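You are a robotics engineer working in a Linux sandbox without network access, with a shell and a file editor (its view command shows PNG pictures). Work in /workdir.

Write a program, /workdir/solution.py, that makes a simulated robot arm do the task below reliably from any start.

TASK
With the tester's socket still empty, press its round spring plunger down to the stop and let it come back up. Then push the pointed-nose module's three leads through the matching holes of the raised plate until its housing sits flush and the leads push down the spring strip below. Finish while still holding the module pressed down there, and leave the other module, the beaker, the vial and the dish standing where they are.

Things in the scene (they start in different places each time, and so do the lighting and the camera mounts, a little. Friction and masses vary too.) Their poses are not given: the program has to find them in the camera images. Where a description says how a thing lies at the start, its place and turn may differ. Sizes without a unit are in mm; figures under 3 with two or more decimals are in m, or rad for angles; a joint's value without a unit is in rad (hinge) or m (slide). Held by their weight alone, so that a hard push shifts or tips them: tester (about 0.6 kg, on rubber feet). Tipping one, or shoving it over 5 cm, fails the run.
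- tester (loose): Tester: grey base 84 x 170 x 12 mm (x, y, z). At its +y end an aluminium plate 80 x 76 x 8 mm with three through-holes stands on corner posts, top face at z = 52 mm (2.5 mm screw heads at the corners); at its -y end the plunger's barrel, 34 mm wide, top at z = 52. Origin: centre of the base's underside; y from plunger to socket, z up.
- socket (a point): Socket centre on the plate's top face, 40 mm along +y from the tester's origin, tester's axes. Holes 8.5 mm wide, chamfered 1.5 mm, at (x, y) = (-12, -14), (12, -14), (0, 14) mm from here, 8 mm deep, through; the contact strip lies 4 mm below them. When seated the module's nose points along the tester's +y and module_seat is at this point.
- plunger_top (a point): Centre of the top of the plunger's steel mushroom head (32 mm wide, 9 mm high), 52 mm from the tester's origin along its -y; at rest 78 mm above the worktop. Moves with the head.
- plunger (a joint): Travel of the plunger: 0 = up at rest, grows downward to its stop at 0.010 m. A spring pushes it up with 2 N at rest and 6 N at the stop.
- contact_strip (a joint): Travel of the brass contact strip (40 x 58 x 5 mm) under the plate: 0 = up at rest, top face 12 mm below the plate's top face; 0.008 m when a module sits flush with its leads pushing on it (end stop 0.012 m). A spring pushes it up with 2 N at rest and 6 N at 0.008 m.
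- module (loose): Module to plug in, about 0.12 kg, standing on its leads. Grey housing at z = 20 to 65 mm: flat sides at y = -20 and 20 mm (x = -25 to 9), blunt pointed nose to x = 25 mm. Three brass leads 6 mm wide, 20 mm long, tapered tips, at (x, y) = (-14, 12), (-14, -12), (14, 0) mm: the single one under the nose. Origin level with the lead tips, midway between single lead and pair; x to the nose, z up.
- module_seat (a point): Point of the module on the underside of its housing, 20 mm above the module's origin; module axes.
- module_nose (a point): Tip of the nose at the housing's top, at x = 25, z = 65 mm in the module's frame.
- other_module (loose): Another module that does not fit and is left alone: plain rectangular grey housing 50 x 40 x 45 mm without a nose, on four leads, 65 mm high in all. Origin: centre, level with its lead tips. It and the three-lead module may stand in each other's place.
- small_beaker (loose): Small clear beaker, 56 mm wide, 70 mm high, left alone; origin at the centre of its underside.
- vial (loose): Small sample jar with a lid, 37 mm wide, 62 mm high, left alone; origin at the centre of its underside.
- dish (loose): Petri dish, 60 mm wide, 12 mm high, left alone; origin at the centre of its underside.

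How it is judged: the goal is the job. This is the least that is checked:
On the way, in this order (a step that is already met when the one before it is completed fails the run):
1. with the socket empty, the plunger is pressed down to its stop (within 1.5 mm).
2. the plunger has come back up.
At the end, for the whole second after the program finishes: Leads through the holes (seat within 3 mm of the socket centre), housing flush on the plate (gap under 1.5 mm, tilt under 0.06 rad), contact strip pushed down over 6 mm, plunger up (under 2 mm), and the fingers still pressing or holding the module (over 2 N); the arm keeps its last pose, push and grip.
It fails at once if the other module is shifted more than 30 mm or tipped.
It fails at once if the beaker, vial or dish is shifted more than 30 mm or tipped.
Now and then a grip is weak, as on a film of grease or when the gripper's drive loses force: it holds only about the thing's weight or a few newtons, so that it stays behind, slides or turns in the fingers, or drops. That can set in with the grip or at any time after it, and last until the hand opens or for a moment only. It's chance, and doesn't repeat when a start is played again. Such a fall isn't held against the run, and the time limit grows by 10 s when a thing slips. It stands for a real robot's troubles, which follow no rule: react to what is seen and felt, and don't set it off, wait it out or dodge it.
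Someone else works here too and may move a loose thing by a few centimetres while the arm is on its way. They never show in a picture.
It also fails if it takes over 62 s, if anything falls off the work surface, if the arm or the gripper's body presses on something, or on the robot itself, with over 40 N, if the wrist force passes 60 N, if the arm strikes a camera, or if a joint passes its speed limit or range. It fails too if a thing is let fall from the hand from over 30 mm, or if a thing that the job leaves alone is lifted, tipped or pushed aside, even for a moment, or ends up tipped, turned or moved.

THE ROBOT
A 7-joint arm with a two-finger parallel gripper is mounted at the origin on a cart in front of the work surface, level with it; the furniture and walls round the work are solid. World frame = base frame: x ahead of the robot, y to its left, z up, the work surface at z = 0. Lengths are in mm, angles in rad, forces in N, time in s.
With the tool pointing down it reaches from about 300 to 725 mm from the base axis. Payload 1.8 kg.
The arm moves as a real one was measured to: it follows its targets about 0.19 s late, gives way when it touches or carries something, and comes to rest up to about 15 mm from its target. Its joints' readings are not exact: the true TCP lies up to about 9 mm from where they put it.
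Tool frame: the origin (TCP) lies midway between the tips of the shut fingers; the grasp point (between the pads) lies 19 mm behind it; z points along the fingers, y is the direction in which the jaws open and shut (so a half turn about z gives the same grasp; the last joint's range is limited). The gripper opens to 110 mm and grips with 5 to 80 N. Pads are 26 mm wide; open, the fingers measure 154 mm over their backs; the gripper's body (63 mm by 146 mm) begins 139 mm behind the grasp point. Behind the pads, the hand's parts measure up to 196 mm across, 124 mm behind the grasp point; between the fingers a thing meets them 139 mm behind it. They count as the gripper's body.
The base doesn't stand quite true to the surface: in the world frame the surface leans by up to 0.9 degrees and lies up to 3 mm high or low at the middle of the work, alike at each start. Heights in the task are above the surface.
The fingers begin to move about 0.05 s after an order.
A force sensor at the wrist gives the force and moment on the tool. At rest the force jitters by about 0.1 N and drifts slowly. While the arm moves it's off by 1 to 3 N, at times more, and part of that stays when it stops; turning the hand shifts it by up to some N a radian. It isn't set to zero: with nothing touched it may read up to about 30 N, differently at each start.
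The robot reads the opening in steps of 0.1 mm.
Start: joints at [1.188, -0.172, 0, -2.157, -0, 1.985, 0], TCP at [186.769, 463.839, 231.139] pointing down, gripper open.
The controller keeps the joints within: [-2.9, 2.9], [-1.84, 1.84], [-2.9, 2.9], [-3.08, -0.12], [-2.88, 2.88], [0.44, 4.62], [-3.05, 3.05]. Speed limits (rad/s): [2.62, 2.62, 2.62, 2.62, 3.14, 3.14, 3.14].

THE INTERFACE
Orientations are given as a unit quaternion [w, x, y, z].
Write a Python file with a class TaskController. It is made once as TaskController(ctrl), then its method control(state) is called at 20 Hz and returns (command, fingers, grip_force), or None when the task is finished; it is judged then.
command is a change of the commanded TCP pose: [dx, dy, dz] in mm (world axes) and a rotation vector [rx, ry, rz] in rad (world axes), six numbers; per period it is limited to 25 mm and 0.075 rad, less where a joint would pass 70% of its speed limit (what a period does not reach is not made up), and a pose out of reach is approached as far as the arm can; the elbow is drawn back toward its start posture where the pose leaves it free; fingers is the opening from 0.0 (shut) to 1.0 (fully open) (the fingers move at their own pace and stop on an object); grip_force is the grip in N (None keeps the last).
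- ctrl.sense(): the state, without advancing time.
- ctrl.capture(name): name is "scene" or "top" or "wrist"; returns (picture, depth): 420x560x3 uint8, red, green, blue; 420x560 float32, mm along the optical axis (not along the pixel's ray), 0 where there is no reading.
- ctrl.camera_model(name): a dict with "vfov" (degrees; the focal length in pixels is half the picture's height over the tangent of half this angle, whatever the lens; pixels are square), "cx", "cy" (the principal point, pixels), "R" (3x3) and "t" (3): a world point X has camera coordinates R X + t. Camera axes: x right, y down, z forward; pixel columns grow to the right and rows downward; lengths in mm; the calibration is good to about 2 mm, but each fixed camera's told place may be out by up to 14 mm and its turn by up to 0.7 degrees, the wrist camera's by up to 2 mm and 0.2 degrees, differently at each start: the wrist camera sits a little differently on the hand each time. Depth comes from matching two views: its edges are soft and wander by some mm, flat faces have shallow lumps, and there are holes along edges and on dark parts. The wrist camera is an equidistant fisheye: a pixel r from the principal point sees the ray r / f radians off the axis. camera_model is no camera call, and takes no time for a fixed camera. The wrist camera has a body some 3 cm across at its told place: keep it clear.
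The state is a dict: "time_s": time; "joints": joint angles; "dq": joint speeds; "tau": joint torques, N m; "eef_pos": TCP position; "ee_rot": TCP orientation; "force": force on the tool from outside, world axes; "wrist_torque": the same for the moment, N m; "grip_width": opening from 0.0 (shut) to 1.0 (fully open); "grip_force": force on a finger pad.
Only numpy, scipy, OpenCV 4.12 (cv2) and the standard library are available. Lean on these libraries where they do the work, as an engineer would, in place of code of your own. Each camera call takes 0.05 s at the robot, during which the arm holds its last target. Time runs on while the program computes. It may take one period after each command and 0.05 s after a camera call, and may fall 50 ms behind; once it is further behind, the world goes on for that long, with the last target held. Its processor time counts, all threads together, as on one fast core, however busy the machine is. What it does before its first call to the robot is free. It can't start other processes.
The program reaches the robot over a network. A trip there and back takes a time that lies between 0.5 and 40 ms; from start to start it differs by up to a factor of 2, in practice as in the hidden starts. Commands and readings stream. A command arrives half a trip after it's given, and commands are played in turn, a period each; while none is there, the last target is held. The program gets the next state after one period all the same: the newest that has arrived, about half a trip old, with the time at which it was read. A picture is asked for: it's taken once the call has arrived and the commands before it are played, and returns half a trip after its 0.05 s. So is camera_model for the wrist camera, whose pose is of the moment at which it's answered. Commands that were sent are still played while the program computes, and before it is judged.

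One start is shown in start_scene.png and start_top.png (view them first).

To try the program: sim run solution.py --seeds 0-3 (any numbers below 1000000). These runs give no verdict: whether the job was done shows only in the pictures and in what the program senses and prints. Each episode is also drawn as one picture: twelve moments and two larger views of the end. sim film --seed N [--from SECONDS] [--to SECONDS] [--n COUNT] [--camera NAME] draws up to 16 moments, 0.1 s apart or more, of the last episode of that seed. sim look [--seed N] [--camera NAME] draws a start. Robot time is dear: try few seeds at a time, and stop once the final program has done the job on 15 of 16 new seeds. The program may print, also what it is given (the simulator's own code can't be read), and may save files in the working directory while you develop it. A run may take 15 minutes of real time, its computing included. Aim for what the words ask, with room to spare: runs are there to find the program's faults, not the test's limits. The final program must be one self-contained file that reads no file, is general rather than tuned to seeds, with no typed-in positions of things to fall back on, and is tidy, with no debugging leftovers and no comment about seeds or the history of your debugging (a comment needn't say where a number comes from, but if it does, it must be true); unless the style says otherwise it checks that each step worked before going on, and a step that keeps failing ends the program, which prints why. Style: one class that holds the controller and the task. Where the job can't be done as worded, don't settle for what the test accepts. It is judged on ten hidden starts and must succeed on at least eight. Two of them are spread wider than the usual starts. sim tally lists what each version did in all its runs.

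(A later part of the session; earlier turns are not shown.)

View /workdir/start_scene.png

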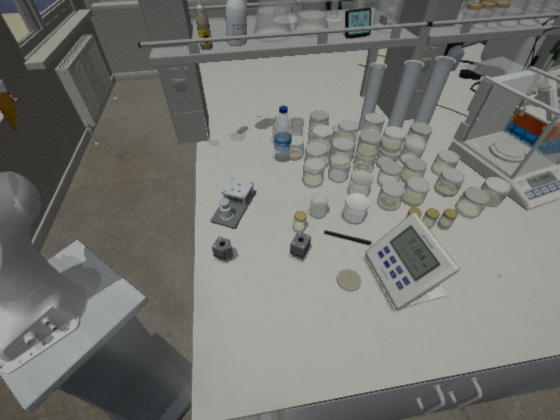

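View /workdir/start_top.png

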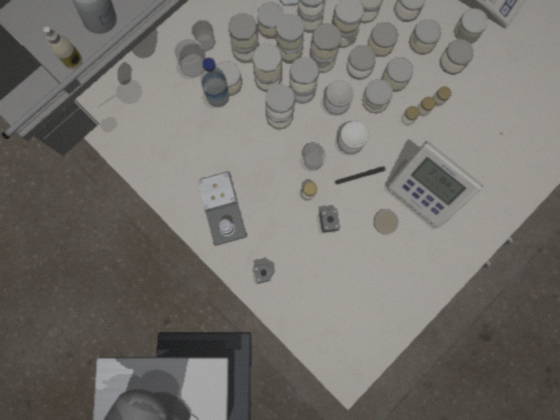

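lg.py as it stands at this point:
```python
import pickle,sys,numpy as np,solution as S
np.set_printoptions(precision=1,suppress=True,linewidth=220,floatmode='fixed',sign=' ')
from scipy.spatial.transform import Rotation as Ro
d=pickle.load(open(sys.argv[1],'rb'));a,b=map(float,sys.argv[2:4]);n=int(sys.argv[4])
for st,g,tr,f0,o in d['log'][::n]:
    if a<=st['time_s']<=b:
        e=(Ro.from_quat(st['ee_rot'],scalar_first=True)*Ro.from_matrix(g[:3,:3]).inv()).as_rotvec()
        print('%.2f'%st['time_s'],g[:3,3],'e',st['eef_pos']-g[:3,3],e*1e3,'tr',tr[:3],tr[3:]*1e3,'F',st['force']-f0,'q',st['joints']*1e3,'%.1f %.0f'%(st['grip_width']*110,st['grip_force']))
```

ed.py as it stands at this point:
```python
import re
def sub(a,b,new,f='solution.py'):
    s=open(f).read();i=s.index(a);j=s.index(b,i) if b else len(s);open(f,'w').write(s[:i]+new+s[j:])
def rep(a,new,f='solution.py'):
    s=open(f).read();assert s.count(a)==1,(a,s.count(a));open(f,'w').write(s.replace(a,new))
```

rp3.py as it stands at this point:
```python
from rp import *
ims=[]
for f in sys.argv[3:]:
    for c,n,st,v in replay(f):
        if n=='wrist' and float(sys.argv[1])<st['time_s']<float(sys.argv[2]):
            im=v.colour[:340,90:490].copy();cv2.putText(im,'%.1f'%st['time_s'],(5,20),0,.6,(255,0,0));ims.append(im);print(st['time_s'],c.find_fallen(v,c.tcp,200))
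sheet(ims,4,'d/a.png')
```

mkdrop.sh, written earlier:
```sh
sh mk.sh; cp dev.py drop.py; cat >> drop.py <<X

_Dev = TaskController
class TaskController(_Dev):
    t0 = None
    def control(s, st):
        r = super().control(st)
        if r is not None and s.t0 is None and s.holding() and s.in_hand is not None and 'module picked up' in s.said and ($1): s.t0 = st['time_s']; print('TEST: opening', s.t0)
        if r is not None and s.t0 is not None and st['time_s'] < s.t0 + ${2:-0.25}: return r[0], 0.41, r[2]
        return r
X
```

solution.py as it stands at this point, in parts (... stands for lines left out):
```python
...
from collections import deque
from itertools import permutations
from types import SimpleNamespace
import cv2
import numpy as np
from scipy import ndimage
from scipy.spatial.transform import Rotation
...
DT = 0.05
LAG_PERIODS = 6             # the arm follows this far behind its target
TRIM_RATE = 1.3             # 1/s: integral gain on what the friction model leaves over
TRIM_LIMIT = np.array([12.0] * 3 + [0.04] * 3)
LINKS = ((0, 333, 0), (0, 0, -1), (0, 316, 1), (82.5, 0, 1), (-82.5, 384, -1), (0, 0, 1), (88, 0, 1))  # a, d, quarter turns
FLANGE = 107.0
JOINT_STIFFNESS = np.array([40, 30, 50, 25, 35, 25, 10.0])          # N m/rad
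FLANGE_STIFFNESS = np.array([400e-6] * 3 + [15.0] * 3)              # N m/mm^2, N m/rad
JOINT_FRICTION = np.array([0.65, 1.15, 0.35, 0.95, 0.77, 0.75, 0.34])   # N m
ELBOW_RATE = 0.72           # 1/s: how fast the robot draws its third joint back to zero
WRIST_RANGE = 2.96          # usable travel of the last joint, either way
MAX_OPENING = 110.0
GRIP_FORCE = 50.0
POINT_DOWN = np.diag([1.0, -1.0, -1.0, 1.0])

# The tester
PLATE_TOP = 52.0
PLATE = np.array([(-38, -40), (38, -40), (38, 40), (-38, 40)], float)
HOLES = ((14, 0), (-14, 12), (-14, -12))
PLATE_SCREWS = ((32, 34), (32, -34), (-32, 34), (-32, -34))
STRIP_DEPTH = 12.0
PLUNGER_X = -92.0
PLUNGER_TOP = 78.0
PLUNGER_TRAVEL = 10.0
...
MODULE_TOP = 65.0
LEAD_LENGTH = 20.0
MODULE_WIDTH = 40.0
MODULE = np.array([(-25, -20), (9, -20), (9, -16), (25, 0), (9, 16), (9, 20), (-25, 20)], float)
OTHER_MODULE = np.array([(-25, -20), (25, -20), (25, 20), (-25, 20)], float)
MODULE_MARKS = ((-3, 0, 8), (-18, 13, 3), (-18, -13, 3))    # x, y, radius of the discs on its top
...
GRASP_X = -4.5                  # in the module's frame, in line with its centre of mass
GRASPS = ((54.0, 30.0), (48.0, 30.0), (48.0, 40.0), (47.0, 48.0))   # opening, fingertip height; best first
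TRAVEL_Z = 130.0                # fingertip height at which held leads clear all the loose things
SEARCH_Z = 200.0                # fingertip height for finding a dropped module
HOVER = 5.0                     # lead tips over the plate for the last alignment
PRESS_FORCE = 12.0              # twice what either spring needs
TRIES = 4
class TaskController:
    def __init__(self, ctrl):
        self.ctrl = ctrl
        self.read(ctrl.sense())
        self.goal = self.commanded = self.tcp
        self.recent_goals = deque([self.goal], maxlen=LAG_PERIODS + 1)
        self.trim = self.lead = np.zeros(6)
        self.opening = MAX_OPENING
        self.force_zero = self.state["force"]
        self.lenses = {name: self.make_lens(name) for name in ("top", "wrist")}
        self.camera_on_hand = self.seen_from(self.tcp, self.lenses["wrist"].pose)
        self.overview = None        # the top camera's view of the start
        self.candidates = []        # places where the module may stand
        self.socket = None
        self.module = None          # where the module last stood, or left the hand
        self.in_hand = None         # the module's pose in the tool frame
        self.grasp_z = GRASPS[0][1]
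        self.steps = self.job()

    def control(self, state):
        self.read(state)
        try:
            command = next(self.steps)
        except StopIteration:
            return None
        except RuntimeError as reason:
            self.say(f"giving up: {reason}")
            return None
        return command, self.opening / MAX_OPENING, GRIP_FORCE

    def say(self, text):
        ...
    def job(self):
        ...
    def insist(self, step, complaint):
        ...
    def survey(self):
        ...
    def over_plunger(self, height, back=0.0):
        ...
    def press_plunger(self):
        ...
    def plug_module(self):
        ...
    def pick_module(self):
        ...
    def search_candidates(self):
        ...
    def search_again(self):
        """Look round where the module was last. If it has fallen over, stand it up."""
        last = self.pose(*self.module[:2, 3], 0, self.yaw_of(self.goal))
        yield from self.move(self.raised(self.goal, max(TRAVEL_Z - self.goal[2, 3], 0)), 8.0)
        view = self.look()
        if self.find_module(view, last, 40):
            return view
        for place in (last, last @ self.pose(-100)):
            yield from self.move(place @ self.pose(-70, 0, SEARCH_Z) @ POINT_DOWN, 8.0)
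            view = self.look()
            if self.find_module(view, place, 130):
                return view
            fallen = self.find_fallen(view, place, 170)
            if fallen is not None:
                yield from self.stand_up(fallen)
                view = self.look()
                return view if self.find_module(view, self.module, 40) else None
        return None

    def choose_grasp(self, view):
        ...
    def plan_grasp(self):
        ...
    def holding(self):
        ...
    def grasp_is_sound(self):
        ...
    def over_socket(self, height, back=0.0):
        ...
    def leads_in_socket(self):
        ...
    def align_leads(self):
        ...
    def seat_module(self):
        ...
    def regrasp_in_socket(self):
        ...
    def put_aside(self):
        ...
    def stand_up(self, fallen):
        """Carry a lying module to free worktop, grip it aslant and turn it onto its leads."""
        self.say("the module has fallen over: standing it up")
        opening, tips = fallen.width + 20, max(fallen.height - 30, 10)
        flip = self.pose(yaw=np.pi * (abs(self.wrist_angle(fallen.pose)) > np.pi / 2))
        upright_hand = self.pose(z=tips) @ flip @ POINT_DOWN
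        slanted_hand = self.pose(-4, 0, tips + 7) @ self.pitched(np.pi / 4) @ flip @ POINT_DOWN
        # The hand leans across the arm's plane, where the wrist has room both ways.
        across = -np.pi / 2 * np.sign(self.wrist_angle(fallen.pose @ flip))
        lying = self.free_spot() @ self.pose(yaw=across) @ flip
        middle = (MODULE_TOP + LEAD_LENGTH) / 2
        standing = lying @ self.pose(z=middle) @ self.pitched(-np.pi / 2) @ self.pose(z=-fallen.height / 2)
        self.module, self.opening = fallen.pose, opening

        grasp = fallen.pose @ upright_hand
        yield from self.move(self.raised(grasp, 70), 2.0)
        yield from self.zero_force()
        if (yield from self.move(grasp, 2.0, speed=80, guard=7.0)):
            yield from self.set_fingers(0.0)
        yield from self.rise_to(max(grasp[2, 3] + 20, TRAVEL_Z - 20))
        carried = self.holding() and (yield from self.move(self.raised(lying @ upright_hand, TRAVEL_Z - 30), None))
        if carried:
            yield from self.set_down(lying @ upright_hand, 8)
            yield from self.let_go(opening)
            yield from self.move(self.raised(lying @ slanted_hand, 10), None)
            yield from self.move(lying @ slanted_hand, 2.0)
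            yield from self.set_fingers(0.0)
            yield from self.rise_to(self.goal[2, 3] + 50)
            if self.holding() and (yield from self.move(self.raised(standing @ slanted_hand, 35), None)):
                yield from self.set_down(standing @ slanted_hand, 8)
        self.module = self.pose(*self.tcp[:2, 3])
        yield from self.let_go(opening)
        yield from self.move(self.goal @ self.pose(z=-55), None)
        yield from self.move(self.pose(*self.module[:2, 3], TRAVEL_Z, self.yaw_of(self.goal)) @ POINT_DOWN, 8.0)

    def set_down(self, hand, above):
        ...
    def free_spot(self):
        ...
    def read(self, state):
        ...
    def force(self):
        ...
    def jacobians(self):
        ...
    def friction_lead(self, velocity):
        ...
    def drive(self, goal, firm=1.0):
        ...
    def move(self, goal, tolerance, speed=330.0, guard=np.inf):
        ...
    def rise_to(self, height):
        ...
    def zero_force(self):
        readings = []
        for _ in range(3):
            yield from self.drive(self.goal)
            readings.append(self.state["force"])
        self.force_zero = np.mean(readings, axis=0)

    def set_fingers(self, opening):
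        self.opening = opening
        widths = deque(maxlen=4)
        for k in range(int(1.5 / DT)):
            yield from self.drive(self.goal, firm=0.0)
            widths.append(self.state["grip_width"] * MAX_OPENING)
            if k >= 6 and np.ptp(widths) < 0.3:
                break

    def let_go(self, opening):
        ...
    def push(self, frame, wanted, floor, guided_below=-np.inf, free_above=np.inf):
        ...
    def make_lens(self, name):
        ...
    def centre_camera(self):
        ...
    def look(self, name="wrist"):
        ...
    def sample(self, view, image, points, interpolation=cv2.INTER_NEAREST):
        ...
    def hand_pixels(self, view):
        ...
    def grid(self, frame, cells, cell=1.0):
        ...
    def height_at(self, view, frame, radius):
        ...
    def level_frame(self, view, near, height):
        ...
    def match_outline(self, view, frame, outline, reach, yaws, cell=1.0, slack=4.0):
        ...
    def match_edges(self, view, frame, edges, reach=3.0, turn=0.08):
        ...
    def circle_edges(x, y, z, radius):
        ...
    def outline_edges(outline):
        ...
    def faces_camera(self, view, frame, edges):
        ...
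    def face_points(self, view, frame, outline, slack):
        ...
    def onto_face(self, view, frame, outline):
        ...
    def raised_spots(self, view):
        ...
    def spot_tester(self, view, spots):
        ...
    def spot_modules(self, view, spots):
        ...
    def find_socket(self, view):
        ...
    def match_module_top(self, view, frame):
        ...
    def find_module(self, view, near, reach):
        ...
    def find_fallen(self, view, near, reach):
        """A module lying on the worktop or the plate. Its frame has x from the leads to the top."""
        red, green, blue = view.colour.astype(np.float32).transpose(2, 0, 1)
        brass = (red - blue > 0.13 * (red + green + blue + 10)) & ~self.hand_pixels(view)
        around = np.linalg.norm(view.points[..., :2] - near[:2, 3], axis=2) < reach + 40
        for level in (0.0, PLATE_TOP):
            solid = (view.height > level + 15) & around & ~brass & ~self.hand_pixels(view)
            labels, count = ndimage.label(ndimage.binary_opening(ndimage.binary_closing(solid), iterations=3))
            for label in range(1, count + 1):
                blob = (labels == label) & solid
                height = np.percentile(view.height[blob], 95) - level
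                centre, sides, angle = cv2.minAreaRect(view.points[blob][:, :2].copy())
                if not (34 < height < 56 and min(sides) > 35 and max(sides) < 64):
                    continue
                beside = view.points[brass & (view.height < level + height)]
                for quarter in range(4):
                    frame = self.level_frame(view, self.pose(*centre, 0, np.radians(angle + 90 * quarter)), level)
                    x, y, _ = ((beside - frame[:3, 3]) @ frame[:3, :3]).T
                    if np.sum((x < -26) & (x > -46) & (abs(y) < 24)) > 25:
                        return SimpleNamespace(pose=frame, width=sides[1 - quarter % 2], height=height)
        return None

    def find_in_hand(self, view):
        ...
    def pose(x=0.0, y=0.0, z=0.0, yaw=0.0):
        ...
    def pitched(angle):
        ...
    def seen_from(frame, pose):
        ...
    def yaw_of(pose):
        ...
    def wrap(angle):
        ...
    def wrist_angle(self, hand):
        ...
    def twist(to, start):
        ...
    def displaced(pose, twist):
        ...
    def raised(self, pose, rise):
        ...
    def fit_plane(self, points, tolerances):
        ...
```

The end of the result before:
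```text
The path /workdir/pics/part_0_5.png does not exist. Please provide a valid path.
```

```bash
cd /workdir; python3 lg.py d/r80663.pkl 32.3 33 1 | sed 's/tr .* F/F/; s/q \[.*\]//';python3 lg.py d/r80663.pkl 38 57 10 | sed 's/tr .* F/F/; s/q \[.*\]//'; sim film --seed 5 --from 31.4 --to 33 --n 12 --camera wrist
```

View /workdir/pics/part_2_5.png

```text
32.31 [ 301.3 -347.9   71.6] e [ 1.9 -0.6 -1.1] [-64.3  70.0  -1.7] F [ 1.4  1.4 -1.1]  43.0 50
32.36 [ 301.4 -347.8   71.7] e [ 1.5 -0.3 -2.5] [-72.7  82.7  -2.3] F [ 1.3  1.1 -1.3]  43.0 50
32.41 [ 301.5 -347.7   71.9] e [ 1.4 -0.0 -4.0] [-80.8  94.9  -2.8] F [ 1.1  0.9 -1.6]  43.0 50
32.46 [ 301.6 -347.6   72.0] e [ 1.5  0.1 -5.4] [-88.3 106.1  -3.3] F [ 1.4  1.5 -1.2]  43.0 50
32.51 [ 301.7 -347.5   72.1] e [ 1.7 -0.0 -6.6] [-95.3 116.6  -3.9] F [ 1.3  0.8 -1.3]  43.0 50
32.56 [ 301.8 -347.4   72.2] e [ 1.9 -0.3 -7.4] [-101.9  126.1   -4.6] F [ 1.1  1.3 -1.2]  43.0 50
32.61 [ 301.9 -347.3   72.4] e [ 2.1 -0.7 -7.9] [-107.9  134.7   -5.3] F [ 1.6  1.0 -1.2]  43.0 50
32.66 [ 302.1 -347.2   72.5] e [ 2.1 -1.4 -7.8] [-114.0  143.3   -6.0] F [ 0.7  0.6  1.2]  41.7 22
32.71 [ 304.4 -350.1   66.1] e [ 0.0  0.0  0.0] [ 0.0 -0.0  0.0] F [ 1.4  0.2  0.2]  15.2 0
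32.76 [ 304.4 -350.1   66.1] e [ 0.4 -0.7  1.2] [ 21.3 -24.9  -0.3] F [ 1.7  0.4 -0.1]  5.3 0
32.81 [ 304.4 -350.1   66.1] e [ 0.6 -1.2  2.1] [ 44.2 -51.3  -0.4] F [ 1.7  0.9  0.7]  1.9 0
32.86 [ 304.4 -350.1   66.1] e [-0.7 -2.6  3.9] [ 60.0 -71.7  -0.7] F [ 1.1 -1.0  0.6]  0.6 0
32.91 [ 304.4 -350.1   66.1] e [-4.6 -5.2  7.2] [ 58.5 -75.6  -5.7] F [-1.0 -1.7  2.1]  0.4 0
32.96 [ 304.4 -350.1   66.1] e [-8.3 -6.5  9.9] [ 48.7 -65.0  -6.5] F [-0.3 -1.9  2.9]  0.4 0
38.82 [ 273.7 -372.6  128.9] e [-15.7 -19.7  56.6] [ -0.9  -9.4 112.6] F [-0.8 -1.2  2.9]  71.7 0
39.32 [ 289.1 -356.6   80.1] e [-2.4  0.3  4.7] [  3.2   2.9  33.5] F [ 0.9 -0.5 -0.2]  71.7 0
39.82 [ 289.1 -356.6   80.1] e [ 0.4 -0.1 -0.0] [-2.1 -1.9  2.7] F [-0.1 -0.1  1.2]  71.7 0
40.32 [ 289.1 -356.6   60.8] e [ 0.7 -0.4 15.8] [-3.1 -3.5 -1.0] F [ 0.3 -0.0  0.4]  71.7 0
40.82 [ 289.1 -356.6   22.6] e [  0.3   0.4  20.3] [-4.5 -5.0 -0.7] F [-0.2 -0.0  0.4]  71.7 0
41.32 [ 289.1 -356.6   10.1] e [ 0.5 -0.3  1.5] [-0.0  0.3 -0.8] F [ 0.1 -0.2 -0.8]  71.7 0
41.82 [ 289.1 -356.6   10.1] e [ 0.9 -1.0  0.5] [-2.8 -2.4 -1.2] F [-0.2  0.4  1.4]  43.4 50
42.32 [ 289.1 -356.6   70.7] e [ -0.6   1.2 -54.6] [ 5.9  4.4 -1.0] F [-0.4  0.2 -3.1]  43.4 50
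42.82 [ 278.6 -368.4  110.4] e [14.0  9.6 -4.0] [ -6.3 -10.7 -34.1] F [ 0.0  0.1  0.0]  43.4 50
43.32 [ 254.2 -395.8  104.4] e [ 4.9  6.1  4.3] [  0.8  -2.2 -22.5] F [-0.8 -1.3 -1.3]  43.4 50
43.82 [ 254.2 -395.8   36.6] e [-0.7 -0.2 39.4] [-5.5 -6.1 -2.9] F [-0.3  0.7 -0.8]  43.4 50
44.32 [ 254.2 -395.8   19.2] e [-3.8  4.2 -2.7] [ 10.9   9.9   0.1] F [-0.3  0.3 -2.5]  43.4 50
44.82 [ 254.2 -395.8   18.2] e [ 0.7 -0.1  0.5] [-1.3 -2.1 -1.0] F [-0.0  0.1 -0.1]  43.4 50
45.32 [ 254.2 -395.8    8.2] e [ 0.6 -0.8  5.0] [-1.7 -2.1 -1.8] F [ 0.0 -0.0  0.1]  43.4 50
45.82 [ 254.7 -396.5   10.2] e [ 0.2 -0.1  0.2] [-0.3 -0.6  0.0] F [-0.3 -0.3  1.0]  43.4 50
46.32 [ 254.7 -396.5   10.2] e [ 0.4  0.0  0.2] [-0.0 -1.0  0.2] F [-0.1 -0.3  1.8]  71.1 0
46.82 [ 254.0 -396.8   13.4] e [ 1.1  0.0 -2.7] [  66.3 -106.0    3.7] F [-0.4 -0.3  1.5]  71.7 0
47.32 [ 251.9 -397.5   23.3] e [-1.4  7.1 -3.2] [ 144.9 -193.8    4.2] F [ 0.9  0.6  0.9]  71.7 0
47.82 [ 250.9 -397.9   27.6] e [-1.1  7.0  1.8] [ 43.1 -52.1   0.3] F [ 1.3  0.8  0.1]  71.7 0
48.32 [ 250.9 -397.9   18.3] e [ 0.3 -1.1  0.6] [ 1.5 -4.5 -1.3] F [ 0.5  0.5  0.6]  71.7 0
48.82 [ 250.9 -397.9   19.5] e [ 0.4 -1.0  0.6] [-7.7  4.9  5.1] F [ 1.1  0.6  0.1]  43.5 50
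49.32 [ 250.9 -397.9   68.3] e [ -1.4  -0.8 -30.3] [ 2.0  3.9 -5.1] F [ 0.9  1.2 -2.0]  43.5 50
49.82 [ 251.4 -397.5   68.9] e [ 1.7  0.5 -2.6] [-60.2  92.1   0.5] F [ 1.5  1.1 -0.7]  43.5 50
50.32 [ 252.8 -396.6   70.2] e [ 1.3 -3.3 -7.2] [-106.6  184.3   -4.8] F [ 0.9  1.1 -0.7]  43.5 50
50.82 [ 254.5 -395.5   71.9] e [-3.6  0.1 -3.7] [-113.2  208.4   -3.8] F [ 0.4  0.1  0.4]  43.5 50
51.32 [ 255.9 -394.5   73.4] e [-8.7  6.5  0.5] [-93.8 179.0  -4.2] F [-1.5  0.1  0.4]  43.5 50
51.82 [ 256.7 -394.0   74.1] e [-6.5  5.0 -0.4] [-37.2  81.3   2.5] F [-2.3 -1.0 -0.6]  43.5 50
52.32 [ 256.7 -394.0   47.2] e [-3.2 -1.1 17.2] [-6.5  9.4  2.3] F [-1.5 -0.7  0.0]  43.5 50
52.82 [ 256.7 -394.0   47.2] e [-1.1  0.3 -1.2] [-1.5  4.8  2.2] F [-1.9 -1.0  0.1]  43.5 50
53.32 [ 256.7 -394.0   42.2] e [ 0.6 -0.9  4.2] [-3.5 -4.0  0.5] F [-0.1  0.3  0.2]  43.5 50
53.82 [ 256.7 -394.0   32.2] e [ 0.4 -1.1  4.4] [-2.9  0.1 -1.8] F [-0.0  0.1  0.4]  43.5 50
54.32 [ 257.3 -394.8   31.8] e [-0.6  1.5 -2.0] [ 1.9 -0.1  2.4] F [ 0.1  0.1  0.2]  43.5 50
54.82 [ 257.3 -394.8   31.8] e [ 1.6 -0.6  1.0] [-0.6 -4.5 -1.8] F [ 0.1  0.2  1.5]  70.1 0
55.32 [ 238.8 -406.4   54.2] e [ 18.6  10.7 -18.3] [ 0.6 -4.8  0.1] F [ 0.8  0.4  0.8]  71.7 0
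55.82 [ 228.2 -413.1   77.3] e [-3.1 -4.7 -4.6] [ 31.7 -67.2  -6.2] F [-0.9 -0.6  1.9]  71.7 0
56.32 [ 245.9 -402.0  109.3] e [ -8.0 -11.7 -24.6] [ 146.5 -201.4    3.9] F [-0.2 -0.1  1.2]  71.7 0
56.82 [ 257.3 -394.8  130.0] e [ 2.5  1.4 -4.0] [ 60.7 -75.2   5.8] F [ 2.2  1.2  2.2]  71.7 0
picture: /workdir/pics/part_2_5.png
```

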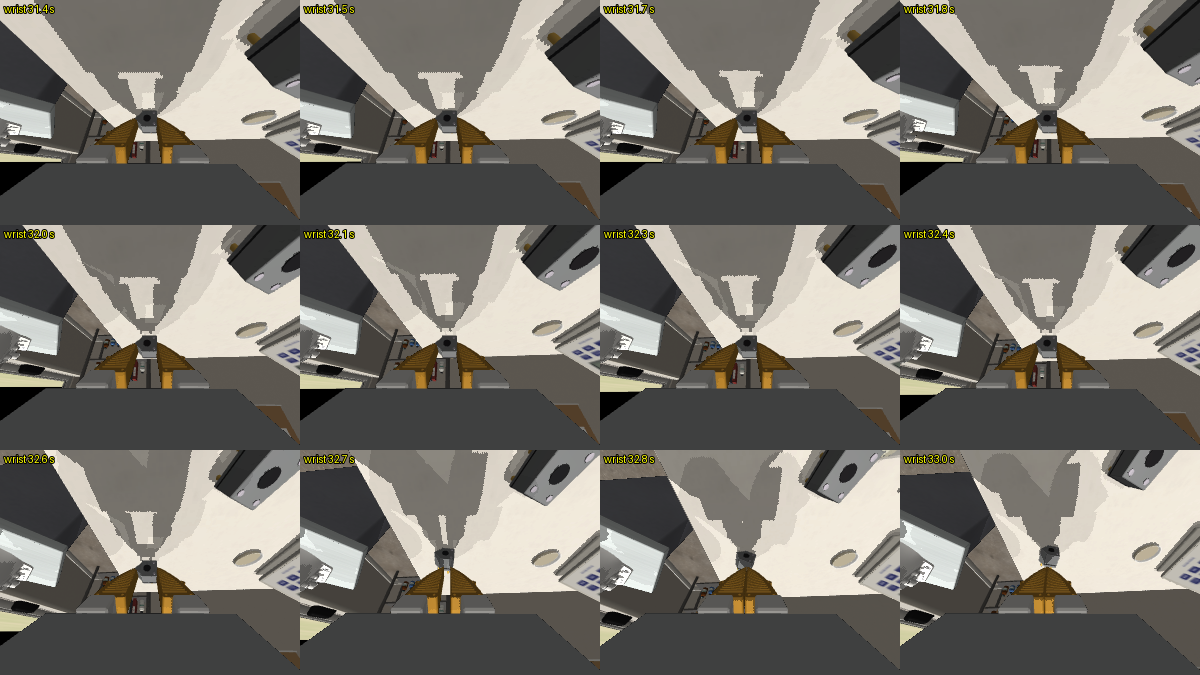

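```bash
cd /workdir; cat > e6.py <<'E'
from ed import *
rep("GRIP_FORCE = 50.0\n","GRIP_FORCE = 50.0\nLIGHT_GRIP_FORCE = 18.0     # for a grip on the nose's ridge, which a hard squeeze would pop out\n")
rep("self.opening / MAX_OPENING, GRIP_FORCE","self.opening / MAX_OPENING, self.squeeze")
rep("        self.opening = MAX_OPENING\n","        self.opening, self.squeeze = MAX_OPENING, GRIP_FORCE\n")
rep("    def set_fingers(self, opening):\n        self.opening = opening\n","    def set_fingers(self, opening, squeeze=GRIP_FORCE):\n        self.opening, self.squeeze = opening, squeeze\n")
rep("fallen.width + 20","fallen.width + 15")
rep("self.pose(-4, 0, tips + 7)","self.pose(-6, 0, tips + 3)")
sub("        standing = lying @","        self.module, self.opening","        turned = self.pose(z=middle) @ self.pitched(-np.pi / 2) @ self.pose(z=-fallen.height / 2) @ slanted_hand\n")
sub("        if (yield from self.move(grasp, 2.0, speed=80","        self.module = self.pose(*self.tcp",'''        if (yield from self.move(grasp, 2.0, speed=80, guard=7.0)):
            yield from self.set_fingers(0.0, LIGHT_GRIP_FORCE)
        yield from self.rise_to(max(grasp[2, 3] + 20, TRAVEL_Z - 20))
        if self.holding() and (yield from self.move(self.raised(lying @ upright_hand, TRAVEL_Z - 30), None)):
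            yield from self.set_down(lying @ upright_hand, 8)
            yield from self.let_go(opening)
            lying = self.level_frame(self.look(), lying, 0.0)
            yield from self.move(self.raised(lying @ slanted_hand, 12), None)
            yield from self.move(lying @ slanted_hand, 2.0, speed=40)
            yield from self.set_fingers(0.0, LIGHT_GRIP_FORCE)
            yield from self.rise_to(self.goal[2, 3] + 50)
            if self.holding() and (yield from self.move(self.raised(lying @ turned, 35), None)):
                yield from self.set_down(lying @ turned, 8)
''')
E
python3 e6.py
sh mkdrop.sh "np.hypot(*s.leads_in_socket()[:2,3])<230 and st['eef_pos'][2]>115"; cp drop.py dropA.py
sh mkdrop.sh "s.leads_in_socket()[2,3]<30 and np.hypot(*s.leads_in_socket()[:2,3])<40"; cp drop.py dropB.py
sh mkdrop.sh "s.leads_in_socket()[2,3]<-14 and np.hypot(*s.leads_in_socket()[:2,3])<40" "9 and r[1]==0 and 'taking a fresh grip' not in s.said"; sed -i 's/r\[0\], 0.41/r[0], 0.368/' drop.py; cp drop.py dropC.py
sim run dropA.py --seeds 5,11 | grep -v printed;  sim run dropB.py --seeds 3,4| grep -v printed;  sim run dropC.py --seeds 7| grep -v printed
```

```text
seed 5: ran (64.88 s, 2.17 s of it while the program computed)
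  peaks (forces smoothed over 0.04 s; joint_speed as a share of its limit): {'wrist_N': 12.77, 'joint_speed': 0.56}
      9.2 s  plunger pressed 11.2 mm with 12.1 N, and back up at 78.6 mm
     14.8 s  module picked up
    TEST: opening 16.1917
     16.6 s  the module fell out of the fingers
     19.3 s  the module has fallen over: standing it up
     26.3 s  the three-lead module is not seen standing
     28.8 s  the module has fallen over: standing it up
     54.7 s  module picked up
     63.4 s  gap 0.2 mm, 1.4 mm off centre, tilt 0.007 rad, push 12.0 N, grip 49 N
     63.4 s  done: the module is seated and held down
    d/r80663.pkl
seed 11: ran (34.41 s, 3.48 s of it while the program computed)
  peaks (forces smoothed over 0.04 s; joint_speed as a share of its limit): {'wrist_N': 12.93, 'joint_speed': 0.43}
      9.7 s  plunger pressed 11.8 mm with 12.0 N, and back up at 78.2 mm
     17.1 s  module picked up
    TEST: opening 17.8417
     18.3 s  the module fell out of the fingers
     21.6 s  the three-lead module is not seen standing
     25.3 s  the three-lead module is not seen standing
     29.0 s  the three-lead module is not seen standing
     32.8 s  the three-lead module is not seen standing
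     32.8 s  giving up: the module could not be picked up
    d/r92912.pkl
seed 5 drawn, picture: /workdir/pics/film_29_5.png
seed 11 drawn, picture: /workdir/pics/film_29_11.png
2 run
seed 3: ran (26.68 s, 0.62 s of it while the program computed)
  peaks (forces smoothed over 0.04 s; joint_speed as a share of its limit): {'wrist_N': 12.48, 'joint_speed': 0.4}; upsets: ['module was moved 25 mm at 9.7 s']
      8.9 s  plunger pressed 11.6 mm with 11.8 N, and back up at 78.1 mm
     16.1 s  module picked up
    TEST: opening 19.6583
     25.3 s  gap 0.1 mm, 1.9 mm off centre, tilt 0.006 rad, push 12.3 N, grip 50 N
     25.3 s  done: the module is seated and held down
    d/r89860.pkl
seed 4: ran (28.31 s, 0.73 s of it while the program computed)
  peaks (forces smoothed over 0.04 s; joint_speed as a share of its limit): {'wrist_N': 12.93, 'joint_speed': 0.43}
      9.8 s  plunger pressed 11.7 mm with 11.2 N, and back up at 78.0 mm
     16.7 s  module picked up
    TEST: opening 20.475
     26.9 s  gap -0.0 mm, 0.7 mm off centre, tilt 0.002 rad, push 11.8 N, grip 50 N
     26.9 s  done: the module is seated and held down
    d/r77102.pkl
seed 3 drawn, picture: /workdir/pics/film_31_3.png
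seed 4 drawn, picture: /workdir/pics/film_31_4.png
2 run
seed 7: ran (29.0 s, 0.79 s of it while the program computed)
  peaks (forces smoothed over 0.04 s; joint_speed as a share of its limit): {'wrist_N': 13.12, 'joint_speed': 0.42}
      9.5 s  plunger pressed 12.0 mm with 12.0 N, and back up at 78.4 mm
     15.9 s  module picked up
    TEST: opening 22.9333
     23.5 s  gap 8.3 mm, 1.5 mm off centre, tilt 0.009 rad, push 1.1 N, grip 0 N
     23.5 s  taking a fresh grip
     27.6 s  gap 0.2 mm, 0.7 mm off centre, tilt 0.006 rad, push 12.4 N, grip 50 N
     27.6 s  done: the module is seated and held down
    d/r8341.pkl
seed 7 drawn, picture: /workdir/pics/film_32_7.png
1 run
```

```bash
cd /workdir; python3 lg.py d/r80663.pkl 21.5 26 4 | sed 's/tr .* F/F/; s/q \[.*\]//'; python3 rp3.py 18 27 d/r80663.pkl d/r92912.pkl | grep -v "^  "
```

View /workdir/d/a.png

View /workdir/pics/film_29_11.png

```text
21.52 [ 629.6 -309.2   83.2] e [-0.8 -0.1  3.9] [ 0.3  0.3 -1.0] F [-0.1 -0.2 -0.4]  71.0 0
21.73 [ 629.6 -309.2   73.3] e [-0.9  0.0 12.7] [ 0.2  0.1 -0.9] F [-0.3 -0.2 -0.1]  71.0 0
21.93 [ 629.6 -309.2   58.8] e [-1.2  0.2 20.1] [-0.2 -0.7 -0.8] F [-0.3 -0.1  0.5]  71.0 0
22.12 [ 629.6 -309.2   42.8] e [-1.4  0.3 22.4] [-0.1 -0.7 -0.6] F [-0.4  0.5 -0.6]  71.0 0
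22.32 [ 629.6 -309.2   28.3] e [-1.5  0.4 20.1] [ 0.2 -0.1 -0.4] F [-0.3 -0.0 -0.2]  71.0 0
22.52 [ 629.6 -309.2   18.4] e [-0.5 -0.1 15.0] [ 0.4  0.2 -0.2] F [-0.5 -0.6 -0.5]  71.0 0
22.73 [ 629.6 -309.2   15.8] e [ 0.0 -0.3  5.5] [ 0.4  0.3 -0.0] F [-0.2  0.1 -0.1]  71.0 0
22.93 [ 629.6 -309.2   15.8] e [-2.2  0.8 -0.1] [ 2.2  3.7  0.0] F [-0.9 -0.1 -0.8]  71.0 0
23.12 [ 629.6 -309.2   15.8] e [-1.1  0.3  0.9] [ 1.0  1.4  0.0] F [-0.5 -0.1 -0.4]  71.0 0
23.32 [ 629.6 -309.2   15.8] e [-0.1 -0.1  1.5] [-0.0 -0.4  0.4] F [-0.7  0.1 -0.0]  47.0 18
23.52 [ 629.6 -309.2   26.9] e [-0.1 -0.1 -9.6] [-0.1 -0.5  0.4] F [-0.7  0.1  0.1]  45.8 18
23.73 [ 629.6 -309.2   62.9] e [ -0.4   0.0 -43.3] [ 0.9  1.5  0.3] F [-0.9 -0.2 -2.7]  45.7 18
23.93 [ 633.6 -311.1   52.3] e [ 0.0  0.0  0.0] [-0.0  0.0  0.0] F [-0.7 -0.7 -0.1]  17.2 0
24.12 [ 633.6 -311.1   52.3] e [ 0.9 -0.5 35.6] [-3.3 -6.7 -0.4] F [-0.9 -0.7  4.7]  0.4 0
24.32 [ 633.6 -311.1   52.3] e [-3.6  1.8 11.0] [ 2.2  4.4 -0.1] F [-1.6  0.5 -2.3]  0.4 0
24.52 [ 633.6 -311.1   52.3] e [-2.5  1.2 -3.6] [ 2.6  5.3  0.0] F [-0.4 -0.2 -1.2]  32.6 0
24.73 [ 633.6 -311.1   52.3] e [-1.0  0.5 -3.2] [ 1.0  2.1  0.0] F [-0.6 -0.4 -0.6]  70.3 0
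24.93 [ 633.6 -311.1   53.5] e [ 0.1 -0.1 -3.3] [-0.1 -0.2  0.0] F [-0.3  0.0 -0.6]  71.0 0
25.12 [ 633.3 -310.8   76.0] e [  0.4  -0.4 -25.2] [ 0.0  0.1  0.0] F [-0.2 -0.3 -0.7]  71.0 0
25.32 [ 633.0 -310.4  102.5] e [  0.2  -0.6 -38.7] [ 1.9  4.1 -0.2] F [-0.2  0.0 -1.4]  71.0 0
25.52 [ 633.1 -310.5  110.8] e [  0.5  -0.7 -17.2] [-1.2  0.9 -0.6] F [ 0.4 -0.3 -0.1]  71.0 0
25.73 [ 633.5 -311.0  126.4] e [  0.7  -0.4 -13.4] [-15.4 -16.5  -1.1] F [-0.5  0.6  0.3]  71.0 0
25.93 [ 633.6 -311.1  130.0] e [-2.6  1.3 -7.4] [-5.9 -0.5 -2.0] F [-0.5  0.3 -0.5]  71.0 0
19.3 namespace(pose=array([[   1.  ,    0.06,   -0.01,  629.68],
19.625 namespace(pose=array([[   1.  ,    0.05,   -0.01,  629.54],
26.2583 namespace(pose=array([[   0.99,    0.11,   -0.  ,  626.22],
18.775 None
20.0917 None
21.5833 None
22.3167 None
23.8 None
25.2917 None
26.025 None
```

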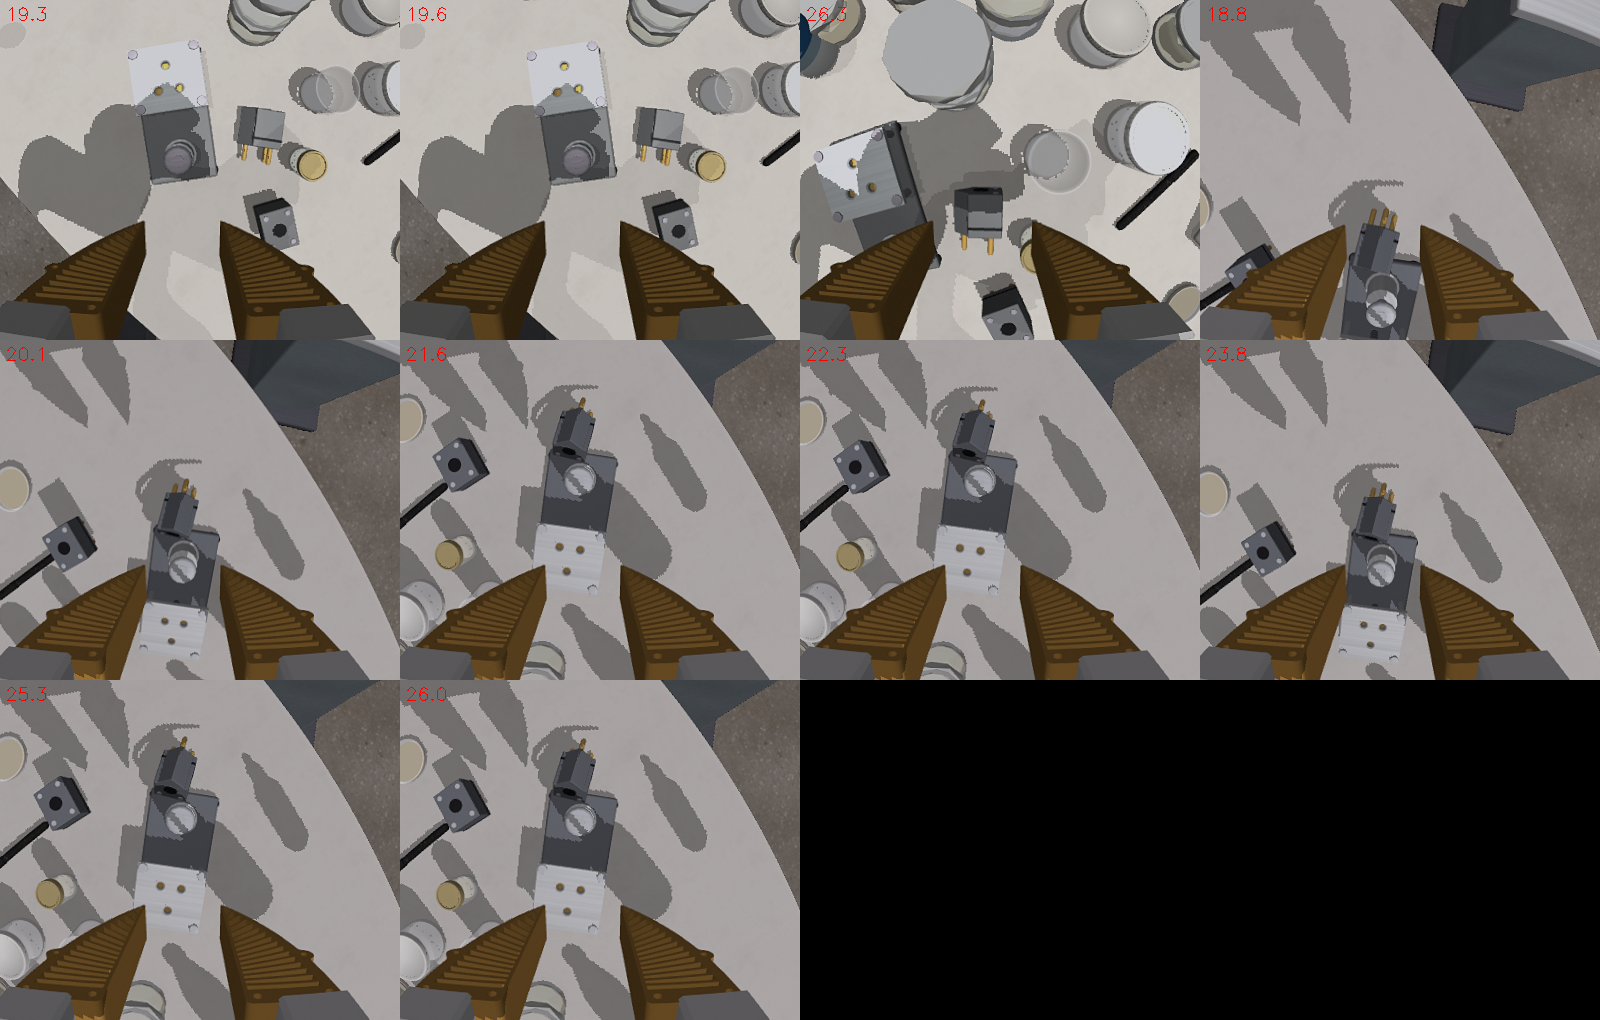

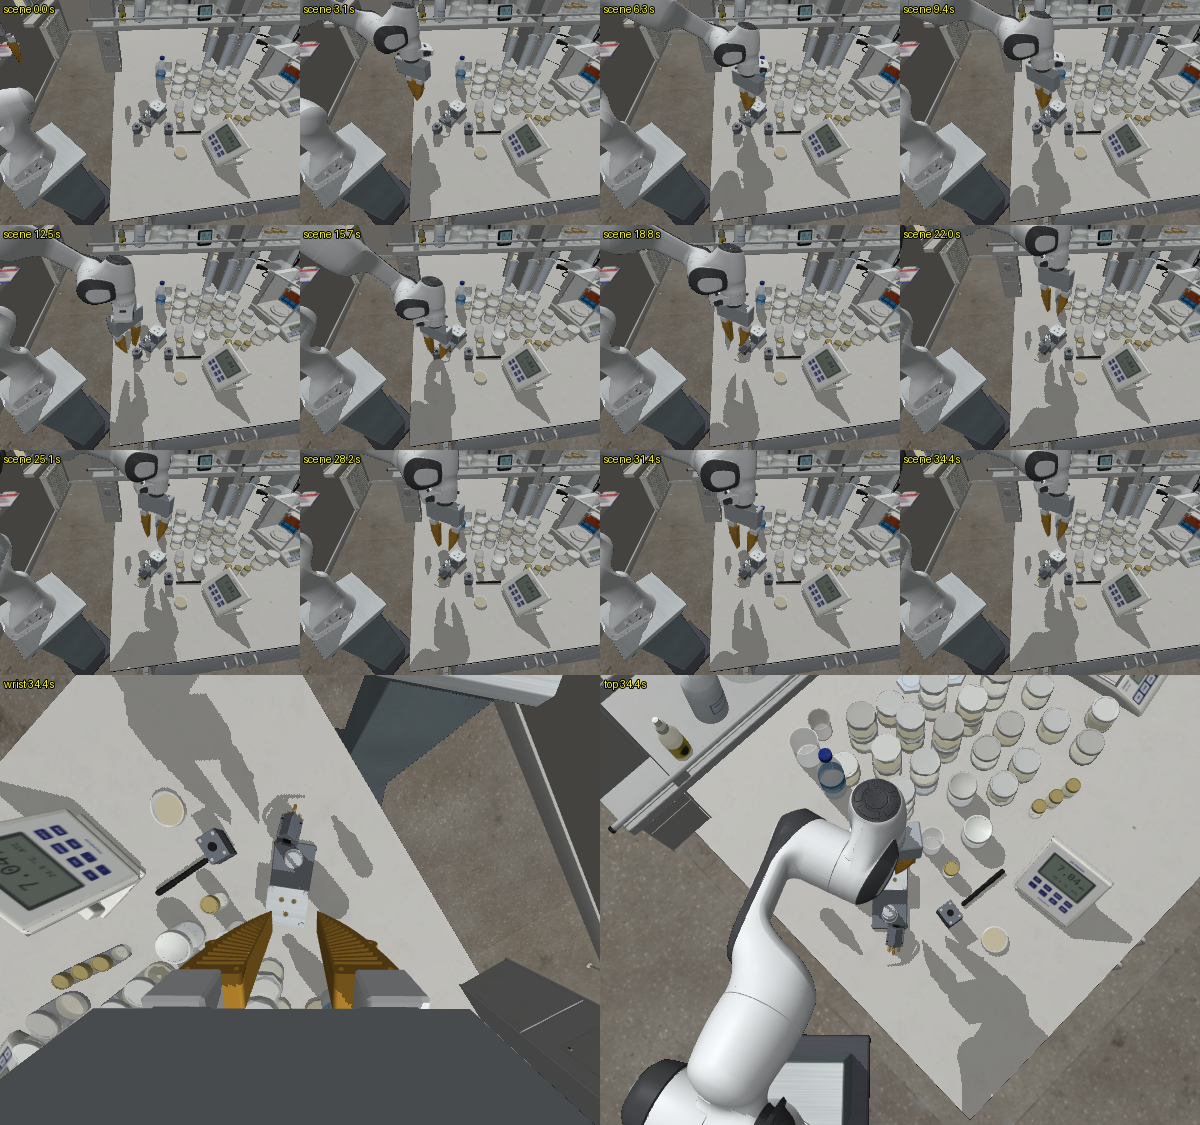

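```bash
cd /workdir; cat > e7.py <<'E'
from ed import *
rep("WRIST_RANGE = 2.96 ","WRIST_RANGE = 2.9  ")
rep("LIGHT_GRIP_FORCE = 18.0","LIGHT_GRIP_FORCE = 25.0")
sub("        opening, tips = fallen.width","        # The hand leans",'''        opening = fallen.width + 15
        flip = self.pose(yaw=np.pi * (abs(self.wrist_angle(fallen.pose)) > np.pi / 2))
        grasp = fallen.pose @ self.pose(z=max(fallen.height - 38, 3)) @ flip @ POINT_DOWN
        slanted_hand = self.pose(-8, 0, 12) @ self.pitched(np.pi / 4) @ flip @ POINT_DOWN
''')
rep("self.pose(z=-fallen.height / 2)","self.pose(z=-MODULE_WIDTH / 2)")
sub("        grasp = fallen.pose @ upright_hand","        yield from self.rise_to(max(grasp",'''        yield from self.move(self.raised(grasp, 85), 2.0)
        yield from self.zero_force()
        yield from self.move(grasp, 2.0, speed=80, guard=7.0)
        upright_hand = self.seen_from(fallen.pose, self.goal)
        if self.tcp[2, 3] < grasp[2, 3] + 14:
            yield from self.set_fingers(0.0, LIGHT_GRIP_FORCE)
''')
rep("self.rise_to(max(grasp[2, 3] + 20, TRAVEL_Z - 20))","self.rise_to(TRAVEL_Z - 20)")
rep("self.raised(lying @ upright_hand, TRAVEL_Z - 30)","self.raised(lying @ upright_hand, TRAVEL_Z - 20)")
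sub("        around = np.linalg.norm(view.points","                beside = view.points[brass",'''        around = np.linalg.norm(view.points[..., :2] - near[:2, 3], axis=2) < reach + 40
        x, y, z = cv2.transform(view.points, np.linalg.inv(self.socket)[:3]).transpose(2, 0, 1)
        tester = (np.hypot(x - PLUNGER_X, y) < 24) | ((np.maximum(abs(x), abs(y)) < 46) & (z < 6))
        loose = around & ~tester & ~brass & ~self.hand_pixels(view)
        for level in (0.0, PLATE_TOP):
            solid = loose & (view.height > level + 17)
            labels, count = ndimage.label(ndimage.binary_opening(ndimage.binary_closing(solid), iterations=3))
            for label in range(1, count + 1):
                blob = (labels == label) & solid
                middling, height = np.percentile(view.height[blob], (60, 95)) - level
                centre, sides, angle = cv2.minAreaRect(view.points[blob][:, :2].copy())
                if not (34 < height < 68 and middling < 56 and min(sides) > 35 and max(sides) < 68):
                    continue
''')
rep("(x < -26) & (x > -46)","(x < -26) & (x > -48)")
rep("sides[1 - quarter % 2], height=height)","sides[1 - quarter % 2], height=height)")
rep('''        last = self.pose(*self.module[:2, 3], 0, self.yaw_of(self.goal))
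''','''        last = self.pose(*self.module[:2, 3], 0, self.yaw_of(self.goal))
''')
E
python3 e7.py; python3 rp3.py 18 27 d/r80663.pkl d/r92912.pkl | grep  "^[0-9]\|width"
sh mkdrop.sh "np.hypot(*s.leads_in_socket()[:2,3])<230 and st['eef_pos'][2]>115"; cp drop.py dropA.py
sed 's/^WRIST_RANGE = 2.9 /WRIST_RANGE = 2.6 /' dev.py > skew.py; cat >> skew.py <<'E'
_D=TaskController
class TaskController(_D):
    once=False
    def find_in_hand(s,v):
        if 'module picked up' in s.said and not s.once: s.once=True; return False
        return super().find_in_hand(v)
E
sim run dropA.py --seeds 5,11,14 | grep -v printed; sim run skew.py --seeds 6
```

```text
19.3 namespace(pose=array([[   1.  ,    0.06,   -0.01,  629.91],
       [   0.  ,    0.  ,    0.  ,    1.  ]]), width=55.384674072265625, height=np.float64(40.64197692871094))
19.625 namespace(pose=array([[   1.  ,    0.05,   -0.01,  629.39],
       [   0.  ,    0.  ,    0.  ,    1.  ]]), width=55.47065734863281, height=np.float64(40.54219970703125))
26.2583 namespace(pose=array([[   0.99,    0.11,   -0.  ,  626.2 ],
       [   0.  ,    0.  ,    0.  ,    1.  ]]), width=52.2894287109375, height=np.float64(40.608781814575195))
18.775 namespace(pose=array([[   1.  ,   -0.  ,   -0.  ,  448.55],
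       [   0.  ,    0.  ,    0.  ,    1.  ]]), width=45.734130859375, height=np.float64(56.721175575256346))
20.0917 namespace(pose=array([[   1.  ,    0.03,    0.  ,  444.35],
       [   0.  ,    0.  ,    0.  ,    1.  ]]), width=46.00678634643555, height=np.float64(57.76297912597656))
21.5833 namespace(pose=array([[   0.99,    0.16,   -0.  ,  444.44],
       [   0.  ,    0.  ,    0.  ,    1.  ]]), width=45.05106735229492, height=np.float64(57.11018257141113))
22.3167 namespace(pose=array([[   0.99,    0.17,   -0.  ,  444.22],
       [   0.  ,    0.  ,    0.  ,    1.  ]]), width=45.0411491394043, height=np.float64(57.01345291137695))
23.8 namespace(pose=array([[   1.  ,    0.06,   -0.  ,  447.51],
       [   0.  ,    0.  ,    0.  ,    1.  ]]), width=44.71528244018555, height=np.float64(57.47771644592285))
25.2917 namespace(pose=array([[   0.98,    0.21,   -0.  ,  445.65],
       [   0.  ,    0.  ,    0.  ,    1.  ]]), width=45.19538879394531, height=np.float64(57.77809143066406))
26.025 namespace(pose=array([[   1.  ,    0.05,   -0.  ,  443.52],
       [   0.  ,    0.  ,    0.  ,    1.  ]]), width=44.93299865722656, height=np.float64(57.03757934570312))
seed 5: ran (56.28 s, 1.45 s of it while the program computed)
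  peaks (forces smoothed over 0.04 s; joint_speed as a share of its limit): {'wrist_N': 13.0, 'joint_speed': 0.57}
      9.6 s  plunger pressed 11.6 mm with 11.9 N, and back up at 78.4 mm
     15.3 s  module picked up
    TEST: opening 16.625
     17.1 s  the module fell out of the fingers
     19.8 s  the module has fallen over: standing it up
     46.0 s  module picked up
     54.8 s  gap 0.3 mm, 1.1 mm off centre, tilt 0.003 rad, push 11.3 N, grip 48 N
     54.8 s  done: the module is seated and held down
    d/r80663.pkl
seed 11: ran (60.66 s, 1.32 s of it while the program computed)
  peaks (forces smoothed over 0.04 s; joint_speed as a share of its limit): {'wrist_N': 12.85, 'joint_speed': 0.5}
     10.1 s  plunger pressed 11.8 mm with 11.8 N, and back up at 78.3 mm
     17.5 s  module picked up
    TEST: opening 18.1583
     18.6 s  the module fell out of the fingers
     20.4 s  the module has fallen over: standing it up
     51.6 s  module picked up
     59.2 s  gap 0.1 mm, 1.0 mm off centre, tilt 0.006 rad, push 11.4 N, grip 50 N
     59.2 s  done: the module is seated and held down
    d/r92912.pkl
seed 14: ran (59.19 s, 1.32 s of it while the program computed)
  peaks (forces smoothed over 0.04 s; joint_speed as a share of its limit): {'wrist_N': 11.89, 'joint_speed': 0.44}
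      9.4 s  plunger pressed 11.8 mm with 11.4 N, and back up at 77.9 mm
     17.2 s  module picked up
    TEST: opening 17.875
     18.3 s  the module fell out of the fingers
     20.3 s  the module has fallen over: standing it up
     49.9 s  module picked up
     57.8 s  gap -0.1 mm, 1.5 mm off centre, tilt 0.004 rad, push 10.7 N, grip 50 N
     57.8 s  done: the module is seated and held down
    d/r67007.pkl
seed 5 drawn, picture: /workdir/pics/film_35_5.png
seed 11 drawn, picture: /workdir/pics/film_35_11.png
seed 14 drawn, picture: /workdir/pics/film_35_14.png
3 run
seed 6: ran (43.26 s, 0.92 s of it while the program computed)
  peaks (forces smoothed over 0.04 s; joint_speed as a share of its limit): {'wrist_N': 12.64, 'joint_speed': 0.51}
  printed:
      9.9 s  plunger pressed 11.2 mm with 11.7 N, and back up at 78.4 mm
     17.7 s  module picked up
     28.3 s  the module has turned in the fingers
     33.2 s  module picked up
     41.8 s  gap 0.2 mm, 1.4 mm off centre, tilt 0.004 rad, push 12.1 N, grip 50 N
     41.8 s  done: the module is seated and held down
    d/r14959.pkl
seed 6 drawn, picture: /workdir/pics/film_36_6.png
1 run
```

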